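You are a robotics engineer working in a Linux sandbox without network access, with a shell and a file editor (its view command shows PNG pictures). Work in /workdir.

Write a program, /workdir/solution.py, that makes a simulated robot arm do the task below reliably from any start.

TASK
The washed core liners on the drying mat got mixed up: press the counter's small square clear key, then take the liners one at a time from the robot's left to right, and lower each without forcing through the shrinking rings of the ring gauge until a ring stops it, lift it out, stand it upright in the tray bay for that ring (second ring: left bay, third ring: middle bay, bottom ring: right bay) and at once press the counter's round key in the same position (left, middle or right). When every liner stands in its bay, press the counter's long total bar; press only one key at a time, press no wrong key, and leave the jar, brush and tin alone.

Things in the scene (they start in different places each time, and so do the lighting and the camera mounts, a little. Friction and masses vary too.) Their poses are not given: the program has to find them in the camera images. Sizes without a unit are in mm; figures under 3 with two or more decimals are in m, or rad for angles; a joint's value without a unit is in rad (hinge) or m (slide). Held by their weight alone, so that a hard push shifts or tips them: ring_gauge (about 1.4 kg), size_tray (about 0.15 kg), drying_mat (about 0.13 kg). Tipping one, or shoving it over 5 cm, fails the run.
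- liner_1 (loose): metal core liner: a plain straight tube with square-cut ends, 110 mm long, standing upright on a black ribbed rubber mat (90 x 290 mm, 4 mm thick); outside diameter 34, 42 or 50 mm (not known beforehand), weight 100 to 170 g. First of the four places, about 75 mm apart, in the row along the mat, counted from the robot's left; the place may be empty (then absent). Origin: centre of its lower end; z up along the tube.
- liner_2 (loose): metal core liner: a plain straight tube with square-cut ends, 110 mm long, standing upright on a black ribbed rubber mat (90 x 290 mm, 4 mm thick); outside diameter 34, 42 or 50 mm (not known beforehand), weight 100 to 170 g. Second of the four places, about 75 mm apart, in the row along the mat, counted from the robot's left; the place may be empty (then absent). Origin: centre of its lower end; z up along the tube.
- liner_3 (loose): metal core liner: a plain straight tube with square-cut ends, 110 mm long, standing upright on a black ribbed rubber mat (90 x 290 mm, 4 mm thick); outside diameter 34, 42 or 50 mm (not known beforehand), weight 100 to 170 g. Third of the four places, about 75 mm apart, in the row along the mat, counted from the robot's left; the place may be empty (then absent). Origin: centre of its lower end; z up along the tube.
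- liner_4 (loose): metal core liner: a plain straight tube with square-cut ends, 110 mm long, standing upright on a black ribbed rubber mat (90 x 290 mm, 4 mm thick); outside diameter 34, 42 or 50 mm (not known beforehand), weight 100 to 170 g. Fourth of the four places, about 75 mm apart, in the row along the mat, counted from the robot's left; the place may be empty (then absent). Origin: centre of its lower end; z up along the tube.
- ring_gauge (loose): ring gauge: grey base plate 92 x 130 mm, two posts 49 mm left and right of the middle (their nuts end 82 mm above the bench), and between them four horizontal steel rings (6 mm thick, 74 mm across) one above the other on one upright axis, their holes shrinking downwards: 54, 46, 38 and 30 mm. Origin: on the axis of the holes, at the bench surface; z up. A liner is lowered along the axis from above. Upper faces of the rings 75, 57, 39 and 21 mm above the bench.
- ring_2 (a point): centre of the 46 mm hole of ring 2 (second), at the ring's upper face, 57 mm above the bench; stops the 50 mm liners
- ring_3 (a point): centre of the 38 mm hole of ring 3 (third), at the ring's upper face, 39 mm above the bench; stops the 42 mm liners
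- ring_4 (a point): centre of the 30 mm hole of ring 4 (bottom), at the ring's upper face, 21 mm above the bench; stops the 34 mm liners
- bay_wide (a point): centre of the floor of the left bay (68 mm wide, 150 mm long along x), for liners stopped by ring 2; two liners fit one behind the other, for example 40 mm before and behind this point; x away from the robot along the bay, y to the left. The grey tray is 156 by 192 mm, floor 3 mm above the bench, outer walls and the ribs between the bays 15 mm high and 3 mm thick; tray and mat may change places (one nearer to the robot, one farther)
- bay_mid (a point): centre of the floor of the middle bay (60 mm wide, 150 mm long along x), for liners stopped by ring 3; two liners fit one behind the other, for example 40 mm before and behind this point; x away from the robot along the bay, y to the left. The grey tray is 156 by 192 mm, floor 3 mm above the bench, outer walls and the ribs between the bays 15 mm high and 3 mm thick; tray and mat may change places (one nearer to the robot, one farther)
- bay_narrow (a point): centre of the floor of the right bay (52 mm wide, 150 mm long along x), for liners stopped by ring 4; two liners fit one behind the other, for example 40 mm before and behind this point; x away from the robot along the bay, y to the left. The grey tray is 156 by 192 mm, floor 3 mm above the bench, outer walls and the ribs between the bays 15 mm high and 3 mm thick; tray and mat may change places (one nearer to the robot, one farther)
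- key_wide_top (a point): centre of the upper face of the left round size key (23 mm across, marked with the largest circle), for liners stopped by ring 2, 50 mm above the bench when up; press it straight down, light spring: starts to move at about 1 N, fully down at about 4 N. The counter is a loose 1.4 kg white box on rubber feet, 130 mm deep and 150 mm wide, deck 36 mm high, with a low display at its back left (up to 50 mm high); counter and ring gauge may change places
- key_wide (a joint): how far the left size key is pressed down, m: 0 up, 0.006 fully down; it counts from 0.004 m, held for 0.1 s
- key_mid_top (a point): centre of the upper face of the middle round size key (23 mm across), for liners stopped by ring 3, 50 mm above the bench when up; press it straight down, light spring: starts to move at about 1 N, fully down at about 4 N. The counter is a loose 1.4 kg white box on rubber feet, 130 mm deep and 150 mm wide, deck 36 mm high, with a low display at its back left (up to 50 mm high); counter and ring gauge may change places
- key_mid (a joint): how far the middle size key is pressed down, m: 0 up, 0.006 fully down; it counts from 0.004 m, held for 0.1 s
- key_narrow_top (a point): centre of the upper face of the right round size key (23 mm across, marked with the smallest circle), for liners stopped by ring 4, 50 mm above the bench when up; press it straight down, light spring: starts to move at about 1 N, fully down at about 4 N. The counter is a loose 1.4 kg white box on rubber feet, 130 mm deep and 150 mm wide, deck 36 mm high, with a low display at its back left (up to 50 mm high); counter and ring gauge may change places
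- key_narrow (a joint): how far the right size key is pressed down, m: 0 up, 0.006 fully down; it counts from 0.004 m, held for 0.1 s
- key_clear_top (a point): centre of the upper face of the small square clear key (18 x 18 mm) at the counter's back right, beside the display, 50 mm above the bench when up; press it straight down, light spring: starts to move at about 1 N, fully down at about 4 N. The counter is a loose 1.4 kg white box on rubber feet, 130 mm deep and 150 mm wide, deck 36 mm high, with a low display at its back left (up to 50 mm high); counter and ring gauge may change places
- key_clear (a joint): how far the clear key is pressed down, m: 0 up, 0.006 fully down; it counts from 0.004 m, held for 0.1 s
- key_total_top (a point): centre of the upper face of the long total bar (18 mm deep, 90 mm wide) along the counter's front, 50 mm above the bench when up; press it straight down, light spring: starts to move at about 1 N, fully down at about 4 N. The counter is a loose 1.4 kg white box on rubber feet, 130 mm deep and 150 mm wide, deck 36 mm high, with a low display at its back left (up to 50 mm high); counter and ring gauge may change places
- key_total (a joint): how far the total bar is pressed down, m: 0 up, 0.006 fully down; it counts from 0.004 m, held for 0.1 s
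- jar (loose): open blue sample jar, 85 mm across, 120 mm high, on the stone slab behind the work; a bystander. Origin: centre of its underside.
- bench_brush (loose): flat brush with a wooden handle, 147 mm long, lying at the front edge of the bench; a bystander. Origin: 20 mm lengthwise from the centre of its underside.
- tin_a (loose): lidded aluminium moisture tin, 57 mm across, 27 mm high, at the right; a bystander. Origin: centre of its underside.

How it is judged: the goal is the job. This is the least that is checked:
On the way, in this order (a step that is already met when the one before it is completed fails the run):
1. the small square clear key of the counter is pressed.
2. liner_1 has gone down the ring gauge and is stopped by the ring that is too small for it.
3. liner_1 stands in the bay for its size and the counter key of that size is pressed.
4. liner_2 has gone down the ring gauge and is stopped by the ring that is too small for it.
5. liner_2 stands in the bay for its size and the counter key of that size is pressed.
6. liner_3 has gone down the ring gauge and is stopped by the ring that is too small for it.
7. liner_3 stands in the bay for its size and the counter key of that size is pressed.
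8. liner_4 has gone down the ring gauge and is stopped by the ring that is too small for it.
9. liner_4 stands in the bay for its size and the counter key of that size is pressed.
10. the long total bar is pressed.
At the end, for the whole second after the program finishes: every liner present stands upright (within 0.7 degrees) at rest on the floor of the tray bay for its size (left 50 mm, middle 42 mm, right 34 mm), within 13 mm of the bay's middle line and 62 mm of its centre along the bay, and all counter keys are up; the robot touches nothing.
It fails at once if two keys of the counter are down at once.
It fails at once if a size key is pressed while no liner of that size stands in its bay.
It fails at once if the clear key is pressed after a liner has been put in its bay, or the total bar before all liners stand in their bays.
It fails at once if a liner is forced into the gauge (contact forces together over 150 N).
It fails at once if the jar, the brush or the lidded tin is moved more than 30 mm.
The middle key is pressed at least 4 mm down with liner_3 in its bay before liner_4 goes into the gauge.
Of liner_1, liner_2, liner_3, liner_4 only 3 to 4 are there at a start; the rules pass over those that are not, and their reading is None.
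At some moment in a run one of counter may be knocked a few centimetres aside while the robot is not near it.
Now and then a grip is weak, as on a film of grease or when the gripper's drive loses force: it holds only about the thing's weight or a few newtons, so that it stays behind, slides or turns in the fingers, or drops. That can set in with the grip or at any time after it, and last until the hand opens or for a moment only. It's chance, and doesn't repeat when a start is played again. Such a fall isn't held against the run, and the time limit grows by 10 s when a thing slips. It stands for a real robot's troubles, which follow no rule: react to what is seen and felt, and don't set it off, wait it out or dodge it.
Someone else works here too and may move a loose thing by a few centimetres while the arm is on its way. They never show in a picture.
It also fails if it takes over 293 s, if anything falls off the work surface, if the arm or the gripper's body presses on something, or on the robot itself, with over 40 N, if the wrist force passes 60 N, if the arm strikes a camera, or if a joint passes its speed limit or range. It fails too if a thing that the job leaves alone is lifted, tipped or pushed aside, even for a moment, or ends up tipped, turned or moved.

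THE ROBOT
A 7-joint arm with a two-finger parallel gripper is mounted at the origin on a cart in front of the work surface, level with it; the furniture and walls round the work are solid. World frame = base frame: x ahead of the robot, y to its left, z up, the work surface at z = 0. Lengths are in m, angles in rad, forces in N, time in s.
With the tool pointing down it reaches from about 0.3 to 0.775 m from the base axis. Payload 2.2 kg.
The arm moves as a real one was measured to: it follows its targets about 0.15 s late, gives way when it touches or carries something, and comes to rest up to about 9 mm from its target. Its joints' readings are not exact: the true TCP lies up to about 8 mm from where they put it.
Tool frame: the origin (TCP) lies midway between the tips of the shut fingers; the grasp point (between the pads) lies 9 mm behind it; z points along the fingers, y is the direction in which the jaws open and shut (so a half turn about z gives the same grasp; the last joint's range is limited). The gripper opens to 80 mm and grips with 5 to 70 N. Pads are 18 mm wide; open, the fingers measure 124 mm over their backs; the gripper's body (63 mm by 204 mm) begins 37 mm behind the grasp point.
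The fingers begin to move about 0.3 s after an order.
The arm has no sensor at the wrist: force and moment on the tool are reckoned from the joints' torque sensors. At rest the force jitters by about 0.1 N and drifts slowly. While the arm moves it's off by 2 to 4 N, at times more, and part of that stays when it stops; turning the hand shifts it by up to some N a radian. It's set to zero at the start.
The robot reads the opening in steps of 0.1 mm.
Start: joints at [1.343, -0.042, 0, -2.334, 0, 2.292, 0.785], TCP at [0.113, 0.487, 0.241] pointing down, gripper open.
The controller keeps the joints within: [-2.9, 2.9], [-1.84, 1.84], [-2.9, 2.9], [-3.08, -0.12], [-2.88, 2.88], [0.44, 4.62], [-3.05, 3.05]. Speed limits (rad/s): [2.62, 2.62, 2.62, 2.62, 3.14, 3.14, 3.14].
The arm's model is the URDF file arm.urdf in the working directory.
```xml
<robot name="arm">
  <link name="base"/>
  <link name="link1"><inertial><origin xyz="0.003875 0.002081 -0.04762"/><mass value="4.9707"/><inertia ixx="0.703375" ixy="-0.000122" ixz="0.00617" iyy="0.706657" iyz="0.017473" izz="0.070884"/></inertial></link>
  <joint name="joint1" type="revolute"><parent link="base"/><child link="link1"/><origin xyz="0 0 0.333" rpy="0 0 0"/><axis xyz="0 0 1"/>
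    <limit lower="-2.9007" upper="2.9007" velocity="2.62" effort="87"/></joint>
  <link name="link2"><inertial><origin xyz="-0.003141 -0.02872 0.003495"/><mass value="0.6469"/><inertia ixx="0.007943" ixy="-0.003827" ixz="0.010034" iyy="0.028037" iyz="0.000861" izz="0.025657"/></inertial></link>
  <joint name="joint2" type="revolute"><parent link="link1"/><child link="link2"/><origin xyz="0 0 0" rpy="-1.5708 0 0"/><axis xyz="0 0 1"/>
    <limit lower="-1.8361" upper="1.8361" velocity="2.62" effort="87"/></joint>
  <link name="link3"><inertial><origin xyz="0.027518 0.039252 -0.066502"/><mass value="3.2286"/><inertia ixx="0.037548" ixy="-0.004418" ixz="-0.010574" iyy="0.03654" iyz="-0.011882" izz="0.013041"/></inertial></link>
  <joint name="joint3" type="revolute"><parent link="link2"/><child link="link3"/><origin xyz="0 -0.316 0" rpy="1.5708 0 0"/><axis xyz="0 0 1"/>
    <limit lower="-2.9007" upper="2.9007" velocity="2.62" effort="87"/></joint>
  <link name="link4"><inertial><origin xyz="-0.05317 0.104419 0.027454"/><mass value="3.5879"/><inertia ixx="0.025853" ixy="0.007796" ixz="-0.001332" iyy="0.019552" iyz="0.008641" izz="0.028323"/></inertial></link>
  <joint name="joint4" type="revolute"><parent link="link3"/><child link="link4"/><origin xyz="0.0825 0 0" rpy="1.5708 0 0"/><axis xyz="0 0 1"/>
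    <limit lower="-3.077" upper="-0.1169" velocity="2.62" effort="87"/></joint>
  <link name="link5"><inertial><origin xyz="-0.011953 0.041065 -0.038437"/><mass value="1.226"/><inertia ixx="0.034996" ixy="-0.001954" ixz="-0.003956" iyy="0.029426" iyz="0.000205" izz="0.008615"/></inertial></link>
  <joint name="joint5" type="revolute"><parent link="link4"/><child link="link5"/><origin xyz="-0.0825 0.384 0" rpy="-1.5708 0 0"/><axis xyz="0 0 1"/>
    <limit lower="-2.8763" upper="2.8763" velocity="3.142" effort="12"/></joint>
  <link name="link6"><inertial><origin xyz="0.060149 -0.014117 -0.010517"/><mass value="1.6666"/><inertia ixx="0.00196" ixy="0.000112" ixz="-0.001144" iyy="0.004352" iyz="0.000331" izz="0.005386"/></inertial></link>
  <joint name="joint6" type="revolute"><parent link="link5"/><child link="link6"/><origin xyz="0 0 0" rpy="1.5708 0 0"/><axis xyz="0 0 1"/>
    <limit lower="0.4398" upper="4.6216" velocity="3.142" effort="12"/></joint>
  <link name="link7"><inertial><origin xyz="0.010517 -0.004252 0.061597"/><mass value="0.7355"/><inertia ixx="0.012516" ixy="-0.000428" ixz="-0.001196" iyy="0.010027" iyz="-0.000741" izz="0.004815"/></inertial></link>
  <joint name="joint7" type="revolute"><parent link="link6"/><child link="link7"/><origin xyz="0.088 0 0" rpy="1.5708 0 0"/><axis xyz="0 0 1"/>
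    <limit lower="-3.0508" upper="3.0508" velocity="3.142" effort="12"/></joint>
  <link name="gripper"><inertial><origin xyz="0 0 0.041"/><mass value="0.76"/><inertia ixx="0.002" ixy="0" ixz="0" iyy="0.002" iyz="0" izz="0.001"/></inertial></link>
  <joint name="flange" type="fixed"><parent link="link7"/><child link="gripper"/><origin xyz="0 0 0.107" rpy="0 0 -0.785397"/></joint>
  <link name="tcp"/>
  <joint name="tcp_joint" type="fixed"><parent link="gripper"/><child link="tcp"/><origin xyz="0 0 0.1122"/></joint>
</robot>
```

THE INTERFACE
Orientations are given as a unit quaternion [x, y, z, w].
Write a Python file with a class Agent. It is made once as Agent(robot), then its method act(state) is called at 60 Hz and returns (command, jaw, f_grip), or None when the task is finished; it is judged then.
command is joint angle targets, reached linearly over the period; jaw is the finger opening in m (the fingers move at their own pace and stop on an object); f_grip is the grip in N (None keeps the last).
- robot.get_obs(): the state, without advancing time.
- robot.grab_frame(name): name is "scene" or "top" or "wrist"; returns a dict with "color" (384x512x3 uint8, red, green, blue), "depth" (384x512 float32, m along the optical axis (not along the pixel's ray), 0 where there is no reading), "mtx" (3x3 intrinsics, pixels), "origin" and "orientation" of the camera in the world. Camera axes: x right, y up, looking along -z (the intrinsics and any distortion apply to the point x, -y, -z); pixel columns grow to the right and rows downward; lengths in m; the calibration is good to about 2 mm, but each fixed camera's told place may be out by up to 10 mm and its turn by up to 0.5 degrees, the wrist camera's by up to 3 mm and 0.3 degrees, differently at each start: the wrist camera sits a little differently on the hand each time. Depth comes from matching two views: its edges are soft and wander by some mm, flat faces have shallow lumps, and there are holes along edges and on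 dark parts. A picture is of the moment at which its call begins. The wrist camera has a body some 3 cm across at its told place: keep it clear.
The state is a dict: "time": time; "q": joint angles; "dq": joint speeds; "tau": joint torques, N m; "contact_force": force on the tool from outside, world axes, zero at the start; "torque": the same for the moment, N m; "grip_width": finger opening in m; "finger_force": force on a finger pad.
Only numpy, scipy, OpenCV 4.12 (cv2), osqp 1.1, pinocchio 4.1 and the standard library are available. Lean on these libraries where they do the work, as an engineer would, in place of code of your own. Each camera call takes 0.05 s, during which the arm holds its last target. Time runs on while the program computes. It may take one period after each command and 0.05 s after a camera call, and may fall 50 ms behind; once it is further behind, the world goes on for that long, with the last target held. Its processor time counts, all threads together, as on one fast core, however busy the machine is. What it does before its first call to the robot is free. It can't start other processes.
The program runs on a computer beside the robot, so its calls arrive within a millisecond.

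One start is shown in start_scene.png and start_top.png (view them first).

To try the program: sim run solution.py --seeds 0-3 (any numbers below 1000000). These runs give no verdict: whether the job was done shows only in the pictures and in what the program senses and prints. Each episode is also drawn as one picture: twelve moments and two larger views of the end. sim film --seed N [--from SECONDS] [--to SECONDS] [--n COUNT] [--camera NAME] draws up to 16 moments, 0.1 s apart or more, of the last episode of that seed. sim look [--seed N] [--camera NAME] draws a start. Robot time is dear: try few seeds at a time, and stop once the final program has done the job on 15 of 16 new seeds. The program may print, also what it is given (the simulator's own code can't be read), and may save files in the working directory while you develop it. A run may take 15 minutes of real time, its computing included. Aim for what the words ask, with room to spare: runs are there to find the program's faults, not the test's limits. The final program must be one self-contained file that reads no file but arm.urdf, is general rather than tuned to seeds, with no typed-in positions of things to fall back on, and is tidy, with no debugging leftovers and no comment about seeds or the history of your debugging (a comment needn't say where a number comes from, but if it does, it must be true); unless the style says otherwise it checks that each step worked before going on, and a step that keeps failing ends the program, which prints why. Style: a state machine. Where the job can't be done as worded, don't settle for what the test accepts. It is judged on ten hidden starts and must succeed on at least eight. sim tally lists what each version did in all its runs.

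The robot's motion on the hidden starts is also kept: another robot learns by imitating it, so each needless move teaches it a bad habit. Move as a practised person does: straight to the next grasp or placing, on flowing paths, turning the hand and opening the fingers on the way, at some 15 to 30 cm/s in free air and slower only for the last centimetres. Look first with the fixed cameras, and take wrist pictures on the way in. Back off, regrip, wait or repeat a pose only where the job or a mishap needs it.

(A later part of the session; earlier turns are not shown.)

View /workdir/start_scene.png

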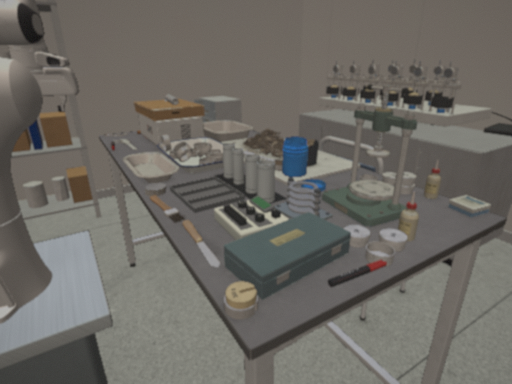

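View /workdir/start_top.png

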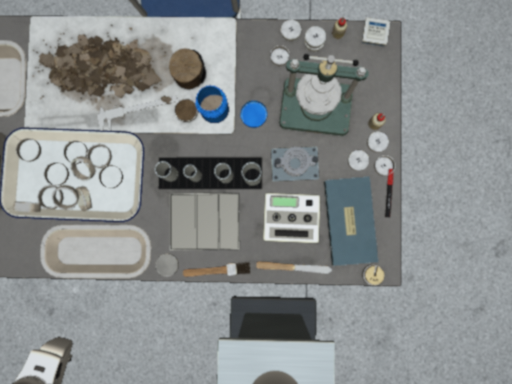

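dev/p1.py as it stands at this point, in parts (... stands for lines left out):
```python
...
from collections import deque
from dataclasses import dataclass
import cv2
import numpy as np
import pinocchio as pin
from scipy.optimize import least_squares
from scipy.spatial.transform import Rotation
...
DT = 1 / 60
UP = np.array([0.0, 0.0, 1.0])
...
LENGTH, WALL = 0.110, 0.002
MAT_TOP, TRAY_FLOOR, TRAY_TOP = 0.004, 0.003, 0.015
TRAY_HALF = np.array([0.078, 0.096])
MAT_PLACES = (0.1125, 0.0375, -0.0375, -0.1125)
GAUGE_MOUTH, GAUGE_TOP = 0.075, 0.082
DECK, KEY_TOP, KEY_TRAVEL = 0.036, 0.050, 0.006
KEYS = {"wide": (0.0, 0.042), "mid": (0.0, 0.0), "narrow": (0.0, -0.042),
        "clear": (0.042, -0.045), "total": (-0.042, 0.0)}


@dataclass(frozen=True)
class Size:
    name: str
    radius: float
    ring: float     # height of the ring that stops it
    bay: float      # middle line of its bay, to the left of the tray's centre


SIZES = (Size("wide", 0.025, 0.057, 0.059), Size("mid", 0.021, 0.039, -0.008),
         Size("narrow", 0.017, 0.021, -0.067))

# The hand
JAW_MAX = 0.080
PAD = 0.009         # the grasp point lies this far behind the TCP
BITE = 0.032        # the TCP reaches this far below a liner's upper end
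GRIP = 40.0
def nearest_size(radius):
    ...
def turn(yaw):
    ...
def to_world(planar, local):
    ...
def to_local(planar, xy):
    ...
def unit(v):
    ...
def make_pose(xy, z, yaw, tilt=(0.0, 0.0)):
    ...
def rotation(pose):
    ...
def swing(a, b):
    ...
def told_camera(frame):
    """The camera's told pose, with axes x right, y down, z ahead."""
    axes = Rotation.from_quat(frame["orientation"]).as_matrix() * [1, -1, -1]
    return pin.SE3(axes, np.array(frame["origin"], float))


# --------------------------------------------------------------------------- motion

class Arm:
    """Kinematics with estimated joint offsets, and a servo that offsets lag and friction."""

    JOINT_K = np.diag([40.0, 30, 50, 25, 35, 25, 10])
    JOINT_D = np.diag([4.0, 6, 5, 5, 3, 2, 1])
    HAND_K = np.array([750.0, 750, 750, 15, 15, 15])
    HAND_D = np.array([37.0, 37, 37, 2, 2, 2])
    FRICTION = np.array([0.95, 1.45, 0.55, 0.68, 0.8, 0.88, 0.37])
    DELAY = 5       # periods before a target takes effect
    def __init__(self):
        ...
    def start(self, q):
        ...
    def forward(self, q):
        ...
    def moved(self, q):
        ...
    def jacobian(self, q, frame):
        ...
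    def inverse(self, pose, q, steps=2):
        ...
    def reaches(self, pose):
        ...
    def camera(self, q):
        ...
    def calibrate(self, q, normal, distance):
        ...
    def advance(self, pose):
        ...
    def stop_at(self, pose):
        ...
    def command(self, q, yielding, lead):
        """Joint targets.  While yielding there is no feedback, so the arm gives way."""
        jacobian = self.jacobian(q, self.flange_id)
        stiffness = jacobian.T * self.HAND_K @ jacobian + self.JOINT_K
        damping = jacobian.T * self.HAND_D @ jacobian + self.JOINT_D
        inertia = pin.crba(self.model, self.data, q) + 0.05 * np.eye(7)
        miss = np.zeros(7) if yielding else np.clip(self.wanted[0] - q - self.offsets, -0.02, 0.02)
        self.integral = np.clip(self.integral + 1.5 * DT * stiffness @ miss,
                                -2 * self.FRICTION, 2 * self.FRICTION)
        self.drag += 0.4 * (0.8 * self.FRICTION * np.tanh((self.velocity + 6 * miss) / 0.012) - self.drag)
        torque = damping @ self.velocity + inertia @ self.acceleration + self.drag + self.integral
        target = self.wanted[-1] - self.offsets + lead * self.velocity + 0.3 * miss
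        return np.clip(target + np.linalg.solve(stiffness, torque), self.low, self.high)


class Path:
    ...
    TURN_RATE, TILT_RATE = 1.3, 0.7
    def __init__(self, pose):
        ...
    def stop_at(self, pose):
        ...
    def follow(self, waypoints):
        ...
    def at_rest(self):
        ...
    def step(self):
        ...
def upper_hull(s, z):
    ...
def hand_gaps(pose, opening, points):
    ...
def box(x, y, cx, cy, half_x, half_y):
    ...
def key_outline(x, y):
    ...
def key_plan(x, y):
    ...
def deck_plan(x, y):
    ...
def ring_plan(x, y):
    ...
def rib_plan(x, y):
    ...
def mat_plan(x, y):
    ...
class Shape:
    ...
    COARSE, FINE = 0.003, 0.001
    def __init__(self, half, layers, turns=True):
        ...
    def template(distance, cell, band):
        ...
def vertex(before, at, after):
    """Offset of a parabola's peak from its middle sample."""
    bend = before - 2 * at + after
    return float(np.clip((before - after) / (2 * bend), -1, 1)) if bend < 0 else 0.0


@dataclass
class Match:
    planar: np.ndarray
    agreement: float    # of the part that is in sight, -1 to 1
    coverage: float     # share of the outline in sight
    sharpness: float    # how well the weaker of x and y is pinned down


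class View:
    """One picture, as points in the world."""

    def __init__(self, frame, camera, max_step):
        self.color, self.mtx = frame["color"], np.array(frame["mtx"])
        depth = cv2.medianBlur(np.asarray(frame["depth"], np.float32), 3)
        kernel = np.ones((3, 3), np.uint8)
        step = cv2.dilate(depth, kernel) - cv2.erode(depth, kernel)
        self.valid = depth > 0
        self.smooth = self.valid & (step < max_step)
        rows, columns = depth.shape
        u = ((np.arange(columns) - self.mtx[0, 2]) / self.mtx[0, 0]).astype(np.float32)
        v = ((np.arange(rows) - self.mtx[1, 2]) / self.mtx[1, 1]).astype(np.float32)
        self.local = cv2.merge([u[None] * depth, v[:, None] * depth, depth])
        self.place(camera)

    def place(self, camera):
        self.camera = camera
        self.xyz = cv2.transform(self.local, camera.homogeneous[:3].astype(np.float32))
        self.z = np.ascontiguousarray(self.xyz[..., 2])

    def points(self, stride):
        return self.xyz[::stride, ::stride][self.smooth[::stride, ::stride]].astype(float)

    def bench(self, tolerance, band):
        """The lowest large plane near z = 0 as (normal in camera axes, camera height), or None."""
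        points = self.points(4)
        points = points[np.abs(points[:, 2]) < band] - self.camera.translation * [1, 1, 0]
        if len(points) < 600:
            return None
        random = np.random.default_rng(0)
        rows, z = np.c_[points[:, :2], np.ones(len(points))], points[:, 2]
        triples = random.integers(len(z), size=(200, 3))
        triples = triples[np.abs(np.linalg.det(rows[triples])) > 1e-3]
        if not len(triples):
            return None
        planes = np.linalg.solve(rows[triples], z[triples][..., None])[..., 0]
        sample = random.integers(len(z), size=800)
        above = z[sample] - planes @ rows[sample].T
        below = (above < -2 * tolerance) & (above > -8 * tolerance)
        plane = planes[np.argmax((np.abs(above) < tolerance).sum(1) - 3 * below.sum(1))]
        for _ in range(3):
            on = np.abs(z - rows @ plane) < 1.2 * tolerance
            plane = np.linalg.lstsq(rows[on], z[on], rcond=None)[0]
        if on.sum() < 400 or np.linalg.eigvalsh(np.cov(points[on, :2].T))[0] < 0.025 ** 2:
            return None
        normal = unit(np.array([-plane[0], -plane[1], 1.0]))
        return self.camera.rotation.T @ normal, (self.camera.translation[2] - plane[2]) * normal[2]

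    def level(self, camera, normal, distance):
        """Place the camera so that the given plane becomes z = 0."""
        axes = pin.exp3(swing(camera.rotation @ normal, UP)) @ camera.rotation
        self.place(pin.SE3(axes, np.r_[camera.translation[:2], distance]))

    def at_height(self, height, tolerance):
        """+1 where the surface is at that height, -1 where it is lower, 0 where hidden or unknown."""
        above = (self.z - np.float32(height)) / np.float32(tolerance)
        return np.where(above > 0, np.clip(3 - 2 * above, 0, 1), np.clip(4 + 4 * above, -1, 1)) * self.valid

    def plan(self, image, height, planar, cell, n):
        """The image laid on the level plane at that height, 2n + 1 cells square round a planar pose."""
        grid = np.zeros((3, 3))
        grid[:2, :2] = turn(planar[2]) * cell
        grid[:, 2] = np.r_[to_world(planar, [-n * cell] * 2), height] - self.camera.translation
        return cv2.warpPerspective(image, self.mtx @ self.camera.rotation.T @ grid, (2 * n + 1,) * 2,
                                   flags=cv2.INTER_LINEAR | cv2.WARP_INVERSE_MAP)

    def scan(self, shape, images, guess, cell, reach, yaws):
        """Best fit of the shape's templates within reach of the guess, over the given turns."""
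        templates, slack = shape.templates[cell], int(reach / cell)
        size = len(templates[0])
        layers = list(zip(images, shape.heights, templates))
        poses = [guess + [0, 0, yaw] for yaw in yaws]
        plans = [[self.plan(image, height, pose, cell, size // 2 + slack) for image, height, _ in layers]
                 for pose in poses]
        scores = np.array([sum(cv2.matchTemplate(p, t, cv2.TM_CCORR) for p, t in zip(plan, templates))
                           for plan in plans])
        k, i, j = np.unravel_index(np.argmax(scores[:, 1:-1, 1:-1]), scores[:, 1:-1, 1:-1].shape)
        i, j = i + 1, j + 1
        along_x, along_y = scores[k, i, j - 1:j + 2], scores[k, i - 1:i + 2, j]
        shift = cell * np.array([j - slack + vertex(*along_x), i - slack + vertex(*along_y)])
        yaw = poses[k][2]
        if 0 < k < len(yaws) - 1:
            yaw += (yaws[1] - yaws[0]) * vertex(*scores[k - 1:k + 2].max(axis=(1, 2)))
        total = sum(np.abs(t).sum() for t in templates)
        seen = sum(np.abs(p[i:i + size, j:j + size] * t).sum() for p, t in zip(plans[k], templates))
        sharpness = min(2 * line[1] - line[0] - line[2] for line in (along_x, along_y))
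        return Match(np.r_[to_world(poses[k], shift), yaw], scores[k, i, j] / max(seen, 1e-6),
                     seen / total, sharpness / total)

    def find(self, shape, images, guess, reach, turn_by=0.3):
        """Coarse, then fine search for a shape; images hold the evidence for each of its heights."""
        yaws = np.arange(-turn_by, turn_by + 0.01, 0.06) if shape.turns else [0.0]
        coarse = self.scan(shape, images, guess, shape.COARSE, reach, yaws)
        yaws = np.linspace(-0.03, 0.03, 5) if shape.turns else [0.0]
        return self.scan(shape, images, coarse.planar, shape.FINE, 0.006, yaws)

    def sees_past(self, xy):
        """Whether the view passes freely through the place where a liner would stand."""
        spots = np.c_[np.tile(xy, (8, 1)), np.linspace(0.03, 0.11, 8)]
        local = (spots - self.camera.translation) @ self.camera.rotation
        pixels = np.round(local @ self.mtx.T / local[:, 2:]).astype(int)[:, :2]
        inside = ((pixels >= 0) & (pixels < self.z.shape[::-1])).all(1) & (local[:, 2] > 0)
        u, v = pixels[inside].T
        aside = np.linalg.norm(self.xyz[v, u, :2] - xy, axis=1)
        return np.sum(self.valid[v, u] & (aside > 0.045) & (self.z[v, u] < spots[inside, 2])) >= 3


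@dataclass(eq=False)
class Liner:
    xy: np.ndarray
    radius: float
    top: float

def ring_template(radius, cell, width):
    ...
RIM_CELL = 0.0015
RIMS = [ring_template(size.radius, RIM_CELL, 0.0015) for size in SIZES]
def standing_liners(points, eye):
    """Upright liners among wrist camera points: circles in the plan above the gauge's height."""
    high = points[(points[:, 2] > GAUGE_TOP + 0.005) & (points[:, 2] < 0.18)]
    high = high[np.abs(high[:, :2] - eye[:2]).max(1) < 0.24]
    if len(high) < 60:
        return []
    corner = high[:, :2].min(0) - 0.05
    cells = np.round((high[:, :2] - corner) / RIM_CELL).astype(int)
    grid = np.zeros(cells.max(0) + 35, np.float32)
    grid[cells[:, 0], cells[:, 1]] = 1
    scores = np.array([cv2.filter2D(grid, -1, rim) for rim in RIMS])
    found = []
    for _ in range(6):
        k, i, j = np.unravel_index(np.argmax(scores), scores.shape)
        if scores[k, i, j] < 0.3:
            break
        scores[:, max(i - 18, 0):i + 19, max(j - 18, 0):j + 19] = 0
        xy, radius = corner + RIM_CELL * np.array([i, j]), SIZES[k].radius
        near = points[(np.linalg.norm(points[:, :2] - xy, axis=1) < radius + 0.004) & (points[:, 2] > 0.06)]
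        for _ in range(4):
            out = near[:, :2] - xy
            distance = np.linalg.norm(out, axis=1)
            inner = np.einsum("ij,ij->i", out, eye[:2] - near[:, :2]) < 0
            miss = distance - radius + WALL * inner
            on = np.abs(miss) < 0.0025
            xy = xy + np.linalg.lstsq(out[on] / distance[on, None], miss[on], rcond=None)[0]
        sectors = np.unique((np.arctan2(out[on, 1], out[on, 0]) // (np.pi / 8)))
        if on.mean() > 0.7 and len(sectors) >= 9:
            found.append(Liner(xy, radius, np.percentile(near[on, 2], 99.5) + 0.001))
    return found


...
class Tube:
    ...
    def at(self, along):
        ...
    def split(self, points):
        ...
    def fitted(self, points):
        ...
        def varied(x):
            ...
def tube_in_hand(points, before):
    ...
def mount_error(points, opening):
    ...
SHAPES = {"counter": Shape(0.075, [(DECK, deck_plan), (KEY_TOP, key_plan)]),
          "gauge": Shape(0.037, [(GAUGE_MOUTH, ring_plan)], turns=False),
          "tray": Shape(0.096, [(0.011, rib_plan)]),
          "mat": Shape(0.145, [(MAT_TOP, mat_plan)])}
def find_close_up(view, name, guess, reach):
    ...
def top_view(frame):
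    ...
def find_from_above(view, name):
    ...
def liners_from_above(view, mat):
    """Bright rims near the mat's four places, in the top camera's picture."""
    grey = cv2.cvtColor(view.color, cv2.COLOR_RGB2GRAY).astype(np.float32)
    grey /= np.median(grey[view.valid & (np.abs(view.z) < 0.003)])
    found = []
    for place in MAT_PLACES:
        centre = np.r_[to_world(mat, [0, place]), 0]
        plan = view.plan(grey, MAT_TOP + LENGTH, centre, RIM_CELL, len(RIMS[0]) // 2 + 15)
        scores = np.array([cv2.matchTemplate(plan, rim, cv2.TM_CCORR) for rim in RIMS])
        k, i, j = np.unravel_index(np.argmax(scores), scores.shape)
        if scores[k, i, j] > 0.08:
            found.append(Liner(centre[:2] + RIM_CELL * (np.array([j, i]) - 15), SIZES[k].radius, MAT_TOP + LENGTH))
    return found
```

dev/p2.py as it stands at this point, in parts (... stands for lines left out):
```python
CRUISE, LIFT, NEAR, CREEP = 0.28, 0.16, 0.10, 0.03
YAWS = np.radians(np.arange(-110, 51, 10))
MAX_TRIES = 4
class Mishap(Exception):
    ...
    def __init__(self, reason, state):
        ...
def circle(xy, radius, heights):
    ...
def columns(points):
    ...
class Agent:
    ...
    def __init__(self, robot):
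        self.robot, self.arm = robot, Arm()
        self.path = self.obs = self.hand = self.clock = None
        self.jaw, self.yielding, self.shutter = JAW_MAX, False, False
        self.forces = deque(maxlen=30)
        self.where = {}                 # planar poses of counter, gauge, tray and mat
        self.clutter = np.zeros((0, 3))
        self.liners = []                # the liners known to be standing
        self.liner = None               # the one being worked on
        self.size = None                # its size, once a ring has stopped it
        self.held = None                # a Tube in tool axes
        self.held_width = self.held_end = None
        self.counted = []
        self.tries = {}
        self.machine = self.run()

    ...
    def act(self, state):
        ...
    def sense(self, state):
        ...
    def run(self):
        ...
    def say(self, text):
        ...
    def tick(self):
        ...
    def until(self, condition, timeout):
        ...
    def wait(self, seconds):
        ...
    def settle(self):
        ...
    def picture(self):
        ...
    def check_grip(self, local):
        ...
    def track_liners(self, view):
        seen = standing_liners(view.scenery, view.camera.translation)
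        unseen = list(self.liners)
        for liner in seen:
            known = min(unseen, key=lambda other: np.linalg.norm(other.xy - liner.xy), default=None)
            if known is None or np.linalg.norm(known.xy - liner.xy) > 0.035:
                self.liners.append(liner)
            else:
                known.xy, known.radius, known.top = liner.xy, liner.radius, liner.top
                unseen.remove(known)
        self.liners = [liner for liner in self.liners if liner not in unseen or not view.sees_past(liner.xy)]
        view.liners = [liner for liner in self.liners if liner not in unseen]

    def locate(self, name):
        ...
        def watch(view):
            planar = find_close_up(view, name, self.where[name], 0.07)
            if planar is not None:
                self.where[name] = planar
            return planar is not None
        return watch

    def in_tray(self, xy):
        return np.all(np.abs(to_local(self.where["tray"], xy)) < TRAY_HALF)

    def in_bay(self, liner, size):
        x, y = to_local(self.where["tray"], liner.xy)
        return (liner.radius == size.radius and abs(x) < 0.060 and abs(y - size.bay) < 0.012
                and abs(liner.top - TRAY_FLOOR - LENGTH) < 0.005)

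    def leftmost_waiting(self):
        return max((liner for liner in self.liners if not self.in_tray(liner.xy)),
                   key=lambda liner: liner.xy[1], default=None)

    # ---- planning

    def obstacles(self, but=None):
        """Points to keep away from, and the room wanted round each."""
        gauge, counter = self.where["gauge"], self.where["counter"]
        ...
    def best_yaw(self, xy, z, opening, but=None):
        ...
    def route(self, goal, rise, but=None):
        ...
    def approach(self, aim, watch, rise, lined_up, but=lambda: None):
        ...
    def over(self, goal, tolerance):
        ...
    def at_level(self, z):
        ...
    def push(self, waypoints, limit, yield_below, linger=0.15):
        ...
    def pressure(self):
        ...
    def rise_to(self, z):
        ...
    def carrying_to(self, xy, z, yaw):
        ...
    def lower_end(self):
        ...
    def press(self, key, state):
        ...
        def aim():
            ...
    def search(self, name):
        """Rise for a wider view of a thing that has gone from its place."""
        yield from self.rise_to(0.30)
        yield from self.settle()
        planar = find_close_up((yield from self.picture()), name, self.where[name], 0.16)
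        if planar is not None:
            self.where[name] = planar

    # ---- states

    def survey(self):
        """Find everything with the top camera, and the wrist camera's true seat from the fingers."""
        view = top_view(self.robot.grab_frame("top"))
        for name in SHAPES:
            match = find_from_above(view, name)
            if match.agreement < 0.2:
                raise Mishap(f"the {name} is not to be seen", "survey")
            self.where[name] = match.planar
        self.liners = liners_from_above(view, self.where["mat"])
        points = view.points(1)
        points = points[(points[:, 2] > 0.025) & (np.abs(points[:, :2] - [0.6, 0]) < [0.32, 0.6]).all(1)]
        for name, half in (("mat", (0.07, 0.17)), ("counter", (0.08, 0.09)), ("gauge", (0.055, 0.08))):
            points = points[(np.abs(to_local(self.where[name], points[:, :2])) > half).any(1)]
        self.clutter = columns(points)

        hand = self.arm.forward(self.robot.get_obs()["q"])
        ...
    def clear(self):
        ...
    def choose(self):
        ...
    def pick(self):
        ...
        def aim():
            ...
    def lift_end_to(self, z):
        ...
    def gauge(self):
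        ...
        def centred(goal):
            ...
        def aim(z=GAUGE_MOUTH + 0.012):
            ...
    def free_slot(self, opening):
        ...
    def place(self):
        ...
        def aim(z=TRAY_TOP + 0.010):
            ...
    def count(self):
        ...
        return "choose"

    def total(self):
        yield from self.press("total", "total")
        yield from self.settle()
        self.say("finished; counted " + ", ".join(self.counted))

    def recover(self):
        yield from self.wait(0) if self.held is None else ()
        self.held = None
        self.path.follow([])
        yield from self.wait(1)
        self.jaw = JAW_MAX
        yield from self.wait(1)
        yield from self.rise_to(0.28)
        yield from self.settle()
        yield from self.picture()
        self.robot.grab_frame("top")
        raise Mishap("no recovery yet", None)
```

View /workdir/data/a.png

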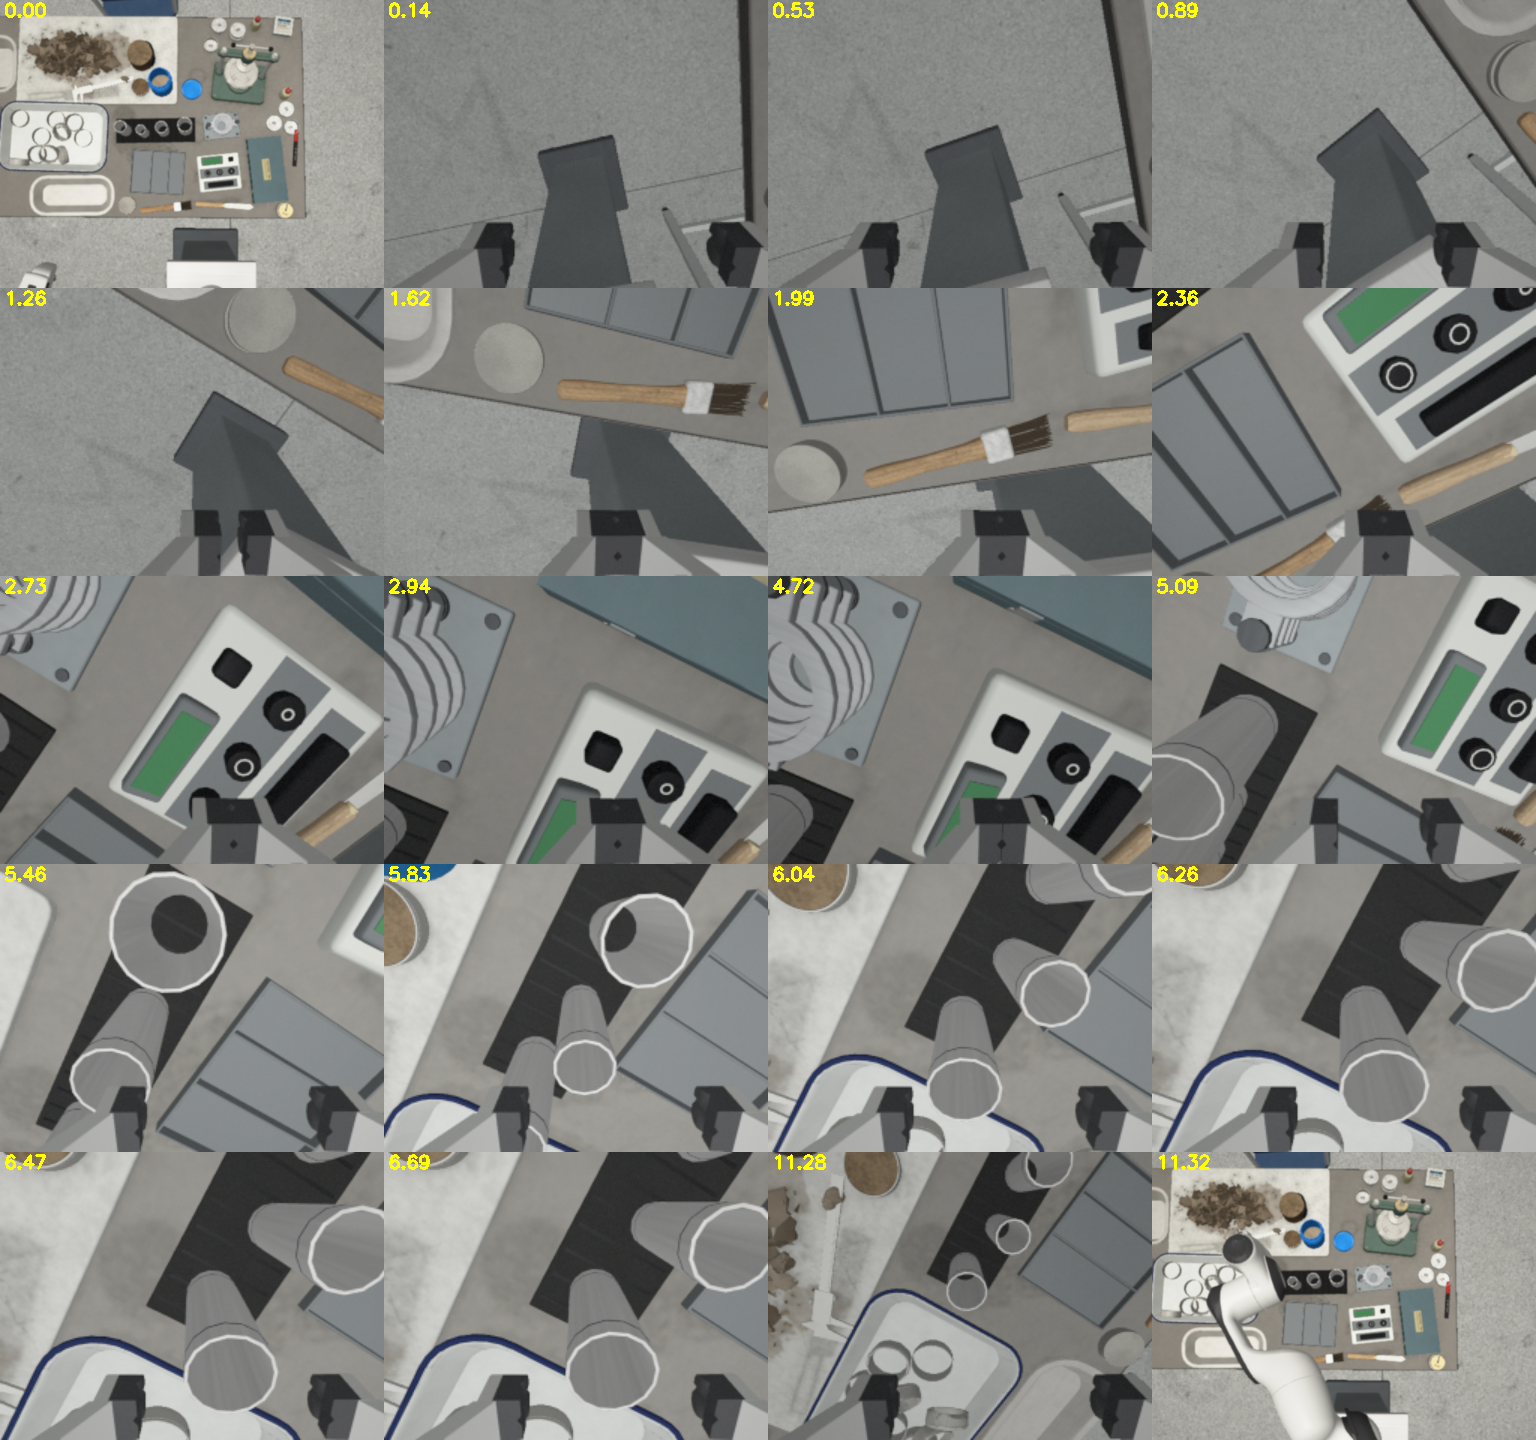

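```bash
cd /workdir; cat > dev/id3.py <<'E'
import pickle,sys,numpy as np,pinocchio as pin
from scipy.signal import savgol_filter
np.set_printoptions(precision=3,suppress=True,linewidth=200)
m=pin.buildModelFromUrdf('arm.urdf');D=m.createData()
for name in sys.argv[1:]:
  log=[l for l in pickle.load(open(f'data/run_{name}.pkl','rb'))['log'] if l['u'] is not None]
  t=np.array([l['time'] for l in log]);q=np.array([l['q'] for l in log]);u=np.array([l['u'] for l in log]);Y=np.array([l['y'] for l in log])
  tk=np.c_[t[1:],t[1:]+1/60-1e-4].ravel();uk=np.stack([u[:-1],u[1:]],1).reshape(-1,7)
  from scipy.interpolate import CubicSpline
  tt=np.arange(0.3,t[-1],1/60);I=lambda s:np.array([np.interp(tt-s,tk,c) for c in uk.T]).T
  S=lambda a:savgol_filter(a,9,2,axis=0)
  cs=CubicSpline(t,q);Q=cs(tt);V=cs(tt,1);A=cs(tt,2);free=np.convolve(np.interp(tt,t,Y*1.),np.ones(41),'same')==0
  Js=np.array([pin.computeFrameJacobian(m,D,x,m.getFrameId('gripper'),pin.LOCAL_WORLD_ALIGNED) for x in Q])
  dyn=np.array([pin.rnea(m,D,a,b,c).copy()-pin.rnea(m,D,a,0*b,0*c).copy() for a,b,c in zip(Q,V,A)])
  Kq=np.array([40,30,50,25,35,25,10.]);Kx=np.array([750]*3+[15.]*3);Dq=np.array([4,6,5,5,3,2,1.]);Dx=np.array([37]*3+[2.]*3)
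  K=np.einsum('nij,i,nik->njk',Js,Kx,Js)+np.diag(Kq);Dm=np.einsum('nij,i,nik->njk',Js,Dx,Js)+np.diag(Dq)
  for dl in ([.062,.068,.074] if len(sys.argv)==2 else [.068]):
    r=S(np.einsum('njk,nk->nj',K,I(dl)-Q)-np.einsum('njk,nk->nj',Dm,V)-dyn);print(name,dl)
    for j in range(7):
      ok=(abs(S(V)[:,j])>(.02 if j not in(2,4) else .005))&free
      X=np.c_[np.sign(S(V)[:,j]),S(V)[:,j],S(A)[:,j],np.ones(len(V))][ok];c=np.linalg.lstsq(X,r[ok,j],rcond=None)[0];print(j,c,np.std(r[ok,j]-X@c).round(3),ok.sum())
E
python dev/id3.py 3204; python dev/show.py 3204 7.8 8.4 1 | cut -c1-200
```

```text
3204 0.062
0 [1.057 2.08  0.15  0.17 ] 0.191 303
1 [ 1.77   0.27   0.326 -1.174] 0.357 417
2 [ 0.58   5.617  0.185 -0.068] 0.146 72
3 [0.698 1.285 0.142 0.686] 0.132 367
4 [ 0.468 -0.28   0.117 -0.468] 0.039 80
5 [0.834 0.118 0.036 0.349] 0.056 404
6 [ 0.382  0.25   0.053 -0.062] 0.019 301
3204 0.068
0 [0.921 1.026 0.061 0.097] 0.186 303
1 [ 1.673  0.014  0.274 -1.104] 0.236 417
2 [0.697 8.364 0.268 0.162] 0.259 72
3 [0.638 0.834 0.046 0.684] 0.098 367
4 [ 0.479 -0.036  0.082 -0.479] 0.015 80
5 [0.836 0.173 0.038 0.34 ] 0.053 404
6 [ 0.369  0.136  0.033 -0.077] 0.023 301
3204 0.074
0 [ 0.785 -0.029 -0.027  0.025] 0.259 303
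1 [ 1.575 -0.241  0.223 -1.033] 0.236 417
2 [ 0.815 11.112  0.352  0.392] 0.52 72
3 [ 0.578  0.383 -0.05   0.683] 0.152 367
4 [ 0.491  0.208  0.048 -0.491] 0.033 80
5 [0.839 0.228 0.041 0.331] 0.06 404
6 [ 0.356  0.022  0.013 -0.093] 0.063 301
7.81 [620.3 315.5  82.3] ref[620.4 315.2  81.5] yaw-1.05 e[ 0.8  1.8 -1.1  1.1 -0.4 -0.3 -0.2] F[ 3.3 -9.9 -1.7] w41.4 ff40 
7.83 [620.3 315.5  82.3] ref[620.4 315.2  81.5] yaw-1.05 e[ 0.8  1.8 -1.1  1.1 -0.4 -0.3 -0.1] F[ 3.7 -9.8 -1.2] w41.2 ff40 
7.84 [620.3 315.5  82.3] ref[620.4 315.2  81.5] yaw-1.05 e[ 0.8  1.8 -1.1  1.1 -0.4 -0.3 -0.1] F[ 3.7 -9.8 -1.3] w41.2 ff40 
7.86 ## grip 41.2 mm, 40.0 N
7.86 [620.3 315.5  82.2] ref[620.4 315.2  81.5] yaw-1.05 e[ 0.8  1.8 -1.1  1.1 -0.4 -0.3 -0.1] F[ 3.7 -9.9 -1.4] w41.2 ff40 
7.88 [620.3 315.4  82.3] ref[620.4 315.2  81.5] yaw-1.05 e[ 0.8  1.8 -1.1  1.1 -0.4 -0.3 -0.2] F[ 3.7 -9.7 -1.3] w41.2 ff40 
7.89 [620.3 315.5  82.3] ref[620.4 315.2  81.7] yaw-1.05 e[ 0.8  1.8 -1.1  1.1 -0.4 -0.3 -0.1] F[ 3.7 -9.8 -1.4] w41.2 ff40 
7.91 [620.3 315.5  82.3] ref[620.4 315.2  81.8] yaw-1.05 e[ 0.8  1.8 -1.1  1.1 -0.4 -0.3 -0.1] F[ 3.7 -9.8 -1.3] w41.2 ff40 
7.92 [620.3 315.5  82.3] ref[620.4 315.2  82.1] yaw-1.05 e[ 0.8  1.8 -1.1  1.1 -0.4 -0.3 -0.1] F[ 3.8 -9.8 -1.3] w41.2 ff40 
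7.94 [620.3 315.5  82.3] ref[620.4 315.2  82.5] yaw-1.05 e[ 0.8  1.8 -1.1  1.1 -0.4 -0.3 -0.1] F[ 3.7 -9.7 -1.4] w41.2 ff40 
7.96 [620.3 315.5  82.3] ref[620.4 315.2  83. ] yaw-1.05 e[ 0.8  1.6 -1.1  1.1 -0.4 -0.4 -0.2] F[ 3.7 -9.8 -1.3] w41.2 ff40 
7.97 [620.3 315.5  82.3] ref[620.4 315.2  83.7] yaw-1.05 e[ 0.8  1.5 -1.1  1.1 -0.4 -0.6 -0.2] F[ 3.7 -9.8 -1.4] w41.2 ff40 
7.99 [620.3 315.5  82.3] ref[620.4 315.2  84.5] yaw-1.05 e[ 0.8  1.1 -1.1  1.  -0.4 -0.9 -0.2] F[ 3.6 -9.9 -1.3] w41.4 ff30 
8.01 [620.4 315.5  82.3] ref[620.4 315.2  85.5] yaw-1.05 e[ 0.8  0.6 -1.1  0.8 -0.4 -1.3 -0.2] F[ 3.4 -9.9 -1.7] w41.5 ff17 
8.03 [620.4 315.5  82.3] ref[620.4 315.2  86.7] yaw-1.05 e[ 0.8 -0.1 -1.1  0.7 -0.4 -1.9 -0.1] F[ 3.6 -9.9 -2.3] w41.7 ff11 
8.04 [620.4 315.5  82.4] ref[620.4 315.2  88. ] yaw-1.05 e[ 0.8 -0.9 -1.1  0.5 -0.4 -2.7 -0.2] F[ 3.7 -9.6 -2.6] w41.7 ff9 
8.06 [620.5 315.5  82.6] ref[620.4 315.2  89.5] yaw-1.05 e[ 0.8 -1.9 -1.1  0.3 -0.4 -3.7 -0.2] F[ 3.7 -9.8 -2.9] w41.7 ff9 
8.07 ## gauge
8.07 [620.6 315.6  82.9] ref[620.4 315.2  91.2] yaw-1.05 e[ 0.8 -3.  -1.1  0.1 -0.4 -4.9 -0.2] F[ 3.7 -9.6 -3.2] w41.7 ff8 
8.09 [620.7 315.6  83.3] ref[620.4 315.2  93.1] yaw-1.05 e[ 0.8 -4.1 -1.1 -0.2 -0.4 -6.2 -0.2] F[ 3.4 -9.3 -3. ] w41.7 ff8 
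8.11 [620.7 315.7  83.9] ref[620.4 315.2  95.1] yaw-1.05 e[ 0.8 -5.3 -1.1 -0.4 -0.4 -7.4 -0.1] F[ 3.5 -9.5 -3.4] w41.9 ff8 
8.12 [620.8 315.7  84.7] ref[620.4 315.1  97.4] yaw-1.05 e[ 0.8 -6.3 -1.1 -0.7 -0.4 -8.4 -0.1] F[ 2.8 -9.6 -3.3] w41.9 ff8 
8.14 [620.9 315.7  85.7] ref[620.4 315.   99.9] yaw-1.05 e[ 0.8 -7.3 -1.1 -1.1 -0.4 -9.2 -0.1] F[ 2.4 -9.5 -3.3] w41.9 ff8 
8.16 [621.  315.8  87. ] ref[620.4 314.9 102.5] yaw-1.05 e[ 0.8 -8.2 -1.1 -1.4 -0.4 -9.8 -0.2] F[  2.8 -10.1  -4. ] w41.9 ff8 
8.18 [621.  315.8  88.5] ref[620.4 314.7 105.3] yaw-1.05 e[  0.7  -9.   -1.   -1.8  -0.4 -10.2  -0.2] F[  1.9 -10.1  -3.9] w41.9 ff8 
8.19 [621.1 315.8  90.3] ref[620.5 314.5 108.4] yaw-1.05 e[  0.7  -9.6  -1.   -2.2  -0.4 -10.5  -0.2] F[  2.1 -10.7  -3.9] w41.9 ff8 
8.21 [621.2 315.8  92.4] ref[620.5 314.2 111.5] yaw-1.05 e[  0.6 -10.2  -0.9  -2.7  -0.4 -10.6  -0.3] F[  0.9 -10.8  -2.7] w41.9 ff8 
8.22 [621.3 315.7  94.8] ref[620.5 313.8 114.9] yaw-1.05 e[  0.5 -10.6  -0.8  -3.2  -0.4 -10.5  -0.4] F[  0.1 -10.2  -2.7] w41.9 ff8 
8.24 [621.5 315.7  97.5] ref[620.5 313.4 118.4] yaw-1.05 e[  0.3 -10.9  -0.6  -3.8  -0.4 -10.2  -0.6] F[  0.1 -11.2  -3. ] w41.7 ff8 
8.26 [621.6 315.6 100.4] ref[620.6 313.  122. ] yaw-1.05 e[  0.1 -11.   -0.4  -4.4  -0.4  -9.8  -0.8] F[  0.7 -10.4  -3.3] w41.7 ff8 
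8.28 [621.8 315.5 103.7] ref[620.6 312.5 125.7] yaw-1.05 e[ -0.2 -11.   -0.1  -5.   -0.4  -9.3  -1.1] F[  0.5 -10.1  -2.2] w41.7 ff8 
8.29 [621.9 315.3 107.2] ref[620.7 311.9 129.5] yaw-1.05 e[ -0.6 -10.9   0.2  -5.7  -0.4  -8.6  -1.6] F[  0.3 -10.8  -1.9] w41.7 ff8 
8.31 [622.1 315.1 110.9] ref[620.7 311.3 133.5] yaw-1.05 e[ -1.1 -10.7   0.6  -6.4  -0.4  -7.9  -2. ] F[-0.3 -9.8 -1.8] w41.4 ff8 
8.32 [622.3 314.8 114.8] ref[620.8 310.6 137.6] yaw-1.05 e[ -1.5 -10.4   1.   -7.1  -0.4  -7.   -2.5] F[  0.3 -11.8  -0.5] w40.3 ff4 
8.34 [622.5 314.5 119. ] ref[620.8 309.9 141.7] yaw-1.05 e[-2.  -9.9  1.4 -7.8 -0.4 -6.1 -3.1] F[  0.9 -11.   -0.8] w36.9 ff0 
8.36 ## gauge: the liner has left the fingers
8.36 ## recover
8.36 [622.7 314.1 123.3] ref[620.9 309.1 146. ] yaw-1.05 e[-2.4 -9.4  1.7 -8.5 -0.4 -5.1 -3.8] F[  1.6 -10.8  -2. ] w33.6 ff0 
8.38 [622.9 313.7 127.7] ref[620.9 308.3 150.3] yaw-1.05 e[-2.8 -8.8  2.  -9.1 -0.4 -4.2 -4.5] F[  0.4 -10.5  -2.2] w30.3 ff0 
8.39 [623.  313.2 132.3] ref[621.  307.5 154.5] yaw-1.05 e[-3.  -8.2  2.1 -9.7 -0.4 -3.2 -5. ] F[ 0.1 -9.2 -1.8] w27.0 ff0 
errors [  0.   11.    3.    7.3  20.5 -11.4   0.    3.    3.3   1.2   1.6] cpu [  0.    0.7  64.6 355.7]
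```

```bash
cd /workdir; python - <<'E'
import re
p=open('dev/p1.py').read()
p=p.replace("FRICTION = np.array([0.95, 1.45, 0.55, 0.68, 0.8, 0.88, 0.37])","FRICTION = np.array([0.95, 1.55, 0.55, 0.66, 0.8, 0.85, 0.37])")
p=p.replace("""        self.drag += 0.4 * (0.8 * self.FRICTION * np.tanh((self.velocity + 6 * miss) / 0.012) - self.drag)
""","""        share = 0.8 + 0.2 * np.tanh(np.abs(self.velocity) / 0.02)    # less than all at rest, or it would hunt
        self.drag += 0.5 * (share * self.FRICTION * np.tanh((self.velocity + 6 * miss) / 0.012) - self.drag)
""")
p=p.replace("found.append(Liner(xy, radius, np.percentile(near[on, 2], 99.5) + 0.001))","found.append(Liner(xy, radius, max(np.percentile(near[on, 2], 99.5) + 0.001, TRAY_FLOOR + LENGTH)))")
p=p.replace("""    radius: float
    top: float
""","""    radius: float
    top: float
    rough: bool = False     # so far known from the top camera only
""")
p=p.replace("SIZES[k].radius, MAT_TOP + LENGTH))","SIZES[k].radius,\n                               MAT_TOP + LENGTH, rough=True))")
open('dev/p1.py','w').write(p)
p=open('dev/p2.py').read()
p=p.replace("""        self.clutter = np.zeros((0, 3))
""","""        self.rough = set(SHAPES)        # those of them that only the top camera has seen
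        self.top_errors = []            # how far off the top camera has turned out to be
        self.clutter = np.zeros((0, 3))
""")
p=p.replace("""                known.xy, known.radius, known.top = liner.xy, liner.radius, liner.top
""","""                if known.rough:
                    self.register(liner.xy - known.xy)
                known.xy, known.radius, known.top, known.rough = liner.xy, liner.radius, liner.top, False
""")
p=p.replace("""            if planar is not None:
                self.where[name] = planar
            return planar is not None
        return watch
""","""            if planar is not None:
                if name in self.rough:
                    self.rough.remove(name)
                    self.register((planar - self.where[name])[:2])
                self.where[name] = planar
            return planar is not None
        return watch

    def register(self, error):
        \"\"\"A first close look shows the top camera's error: correct all that only it has seen.\"\"\"
        if np.linalg.norm(error) > 0.022:
            return
        applied = np.median(self.top_errors, axis=0) if self.top_errors else np.zeros(2)
        self.top_errors.append(error + applied)
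        shift = np.median(self.top_errors, axis=0) - applied
        self.clutter[:, :2] += shift
        for name in self.rough:
            self.where[name][:2] += shift
        for liner in self.liners:
            if liner.rough:
                liner.xy = liner.xy + shift
""")
i=p.index("    def recover(self):")
p=p[:i]+'''    def recover(self):
        """The liner is not where it should be: let go, look from above, and carry on with it."""
        radius = self.liner.radius
        self.held = None
        self.path.follow([])
        self.jaw = min(JAW_MAX, 2 * radius + 0.02)
        yield from self.until(lambda: self.obs["grip_width"] > self.jaw - 0.006, 1.5)
        yield from self.rise_to(self.tcp[2] + 0.075)
        yield from self.settle()
        if self.liner in self.liners:
            self.liners.remove(self.liner)
        others = list(self.liners)
        view = yield from self.picture()
        new = [liner for liner in view.liners if liner not in others and liner.radius == radius]
        if new:
            self.liner = new[0]
            return "count" if self.size and self.in_bay(self.liner, self.size) else "pick"
        yield from self.rise_to(0.30)
        yield from self.settle()
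        yield from self.picture()
        self.robot.grab_frame("top")
        raise Mishap("no recovery yet", None)
'''
open('dev/p2.py','w').write(p)
E
cat dev/p1.py dev/p2.py dev/p3.py > dev/run.py; time sim run dev/run.py --seeds 0-2
```

```text
seed 0: ran (38.38 s, 0.31 s of it while the program computed)
  peaks (forces smoothed over 0.04 s; joint_speed as a share of its limit): {'wrist_N': 13.35, 'joint_speed': 0.32}
  printed:
      4.05 key clear: height 44.4 mm, force 10.4 N
      7.30 grip 41.2 mm, 40.0 N
     10.98 stopped at 37.8 mm, touched True, 4.2 N
     13.45 set down at 1.6 mm, touched True, 8.4 N
     19.57 count: the counter was not where it was last seen
     25.33 count: the counter was not where it was last seen
     31.10 count: the counter was not where it was last seen
     36.87 count: the counter was not where it was last seen
     36.87 giving up in state count: the counter was not where it was last seen
    data/run_3204.pkl
seed 1: ran (39.14 s, 0.19 s of it while the program computed)
  peaks (forces smoothed over 0.04 s; joint_speed as a share of its limit): {'wrist_N': 9.48, 'joint_speed': 0.36}
  printed:
      4.40 key clear: height 44.4 mm, force 6.5 N
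      7.80 grip 41.2 mm, 40.0 N
     11.83 stopped at 37.8 mm, touched False, 3.6 N
     14.32 set down at 1.9 mm, touched True, 10.2 N
     20.43 count: the counter was not where it was last seen
     26.20 count: the counter was not where it was last seen
     31.97 count: the counter was not where it was last seen
     37.73 count: the counter was not where it was last seen
     37.73 giving up in state count: the counter was not where it was last seen
    data/run_8033.pkl
seed 2: stopped at 69.48 s: the program stopped with an error, or used up its computing time (69.48 s, 0.12 s of it while the program computed)
  peaks (forces smoothed over 0.04 s; joint_speed as a share of its limit): {'wrist_N': 8.52, 'joint_speed': 0.37}; upsets: ['ring_gauge was moved 19 mm at 2.4 s', 'counter knocked at 51.4 s']
  printed:
    Traceback (most recent call last):
      File "/workdir/dev/run.py", line 1202, in act
        pickle.dump(dict(log=s.log, pics=pics, said=s.said, frames=fr, mount=s.arm.mount.homogeneous), open(name, 'wb')); print(name)
        ~~~~~~~~~~~^^^^^^^^^^^^^^^^^^^^^^^^^^^^^^^^^^^^^^^^^^^^^^^^^^^^^^^^^^^^^^^^^^^^^^^^^^^^^^^^^^^^^^^^^^^^^^^^^^^^^
    OSError: [Errno 27] File too large
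      4.47 key clear: height 44.5 mm, force 9.6 N
      7.92 grip 41.2 mm, 40.0 N
     12.13 stopped at 37.7 mm, touched True, 6.1 N
     14.42 set down at 1.6 mm, touched True, 10.9 N
     20.53 count: the counter was not where it was last seen
     23.75 key mid: height 44.0 mm, force 7.9 N
     26.67 grip 33.3 mm, 40.0 N
     30.63 stopped at 19.7 mm, touched True, 4.6 N
     33.30 set down at 1.7 mm, touched True, 8.2 N
     36.95 key narrow: height 43.9 mm, force 7.0 N
     39.63 grip 41.2 mm, 40.0 N
     43.38 stopped at 37.9 mm, touched True, 4.4 N
     45.70 set down at 1.6 mm, touched True, 4.2 N
     52.18 count: the counter was not where it was last seen
     57.95 count: the counter was not where it was last seen
     63.72 count: the counter was not where it was last seen
     69.48 count: the counter was not where it was last seen
     69.48 giving up in state count: the counter was not where it was last seen
seed 0 drawn, picture: /workdir/pics/film_13_0.png
seed 1 drawn, picture: /workdir/pics/film_13_1.png
seed 2 drawn, picture: /workdir/pics/film_13_2.png
3 run

real	3m36.200s
user	0m0.031s
sys	0m0.020s
```

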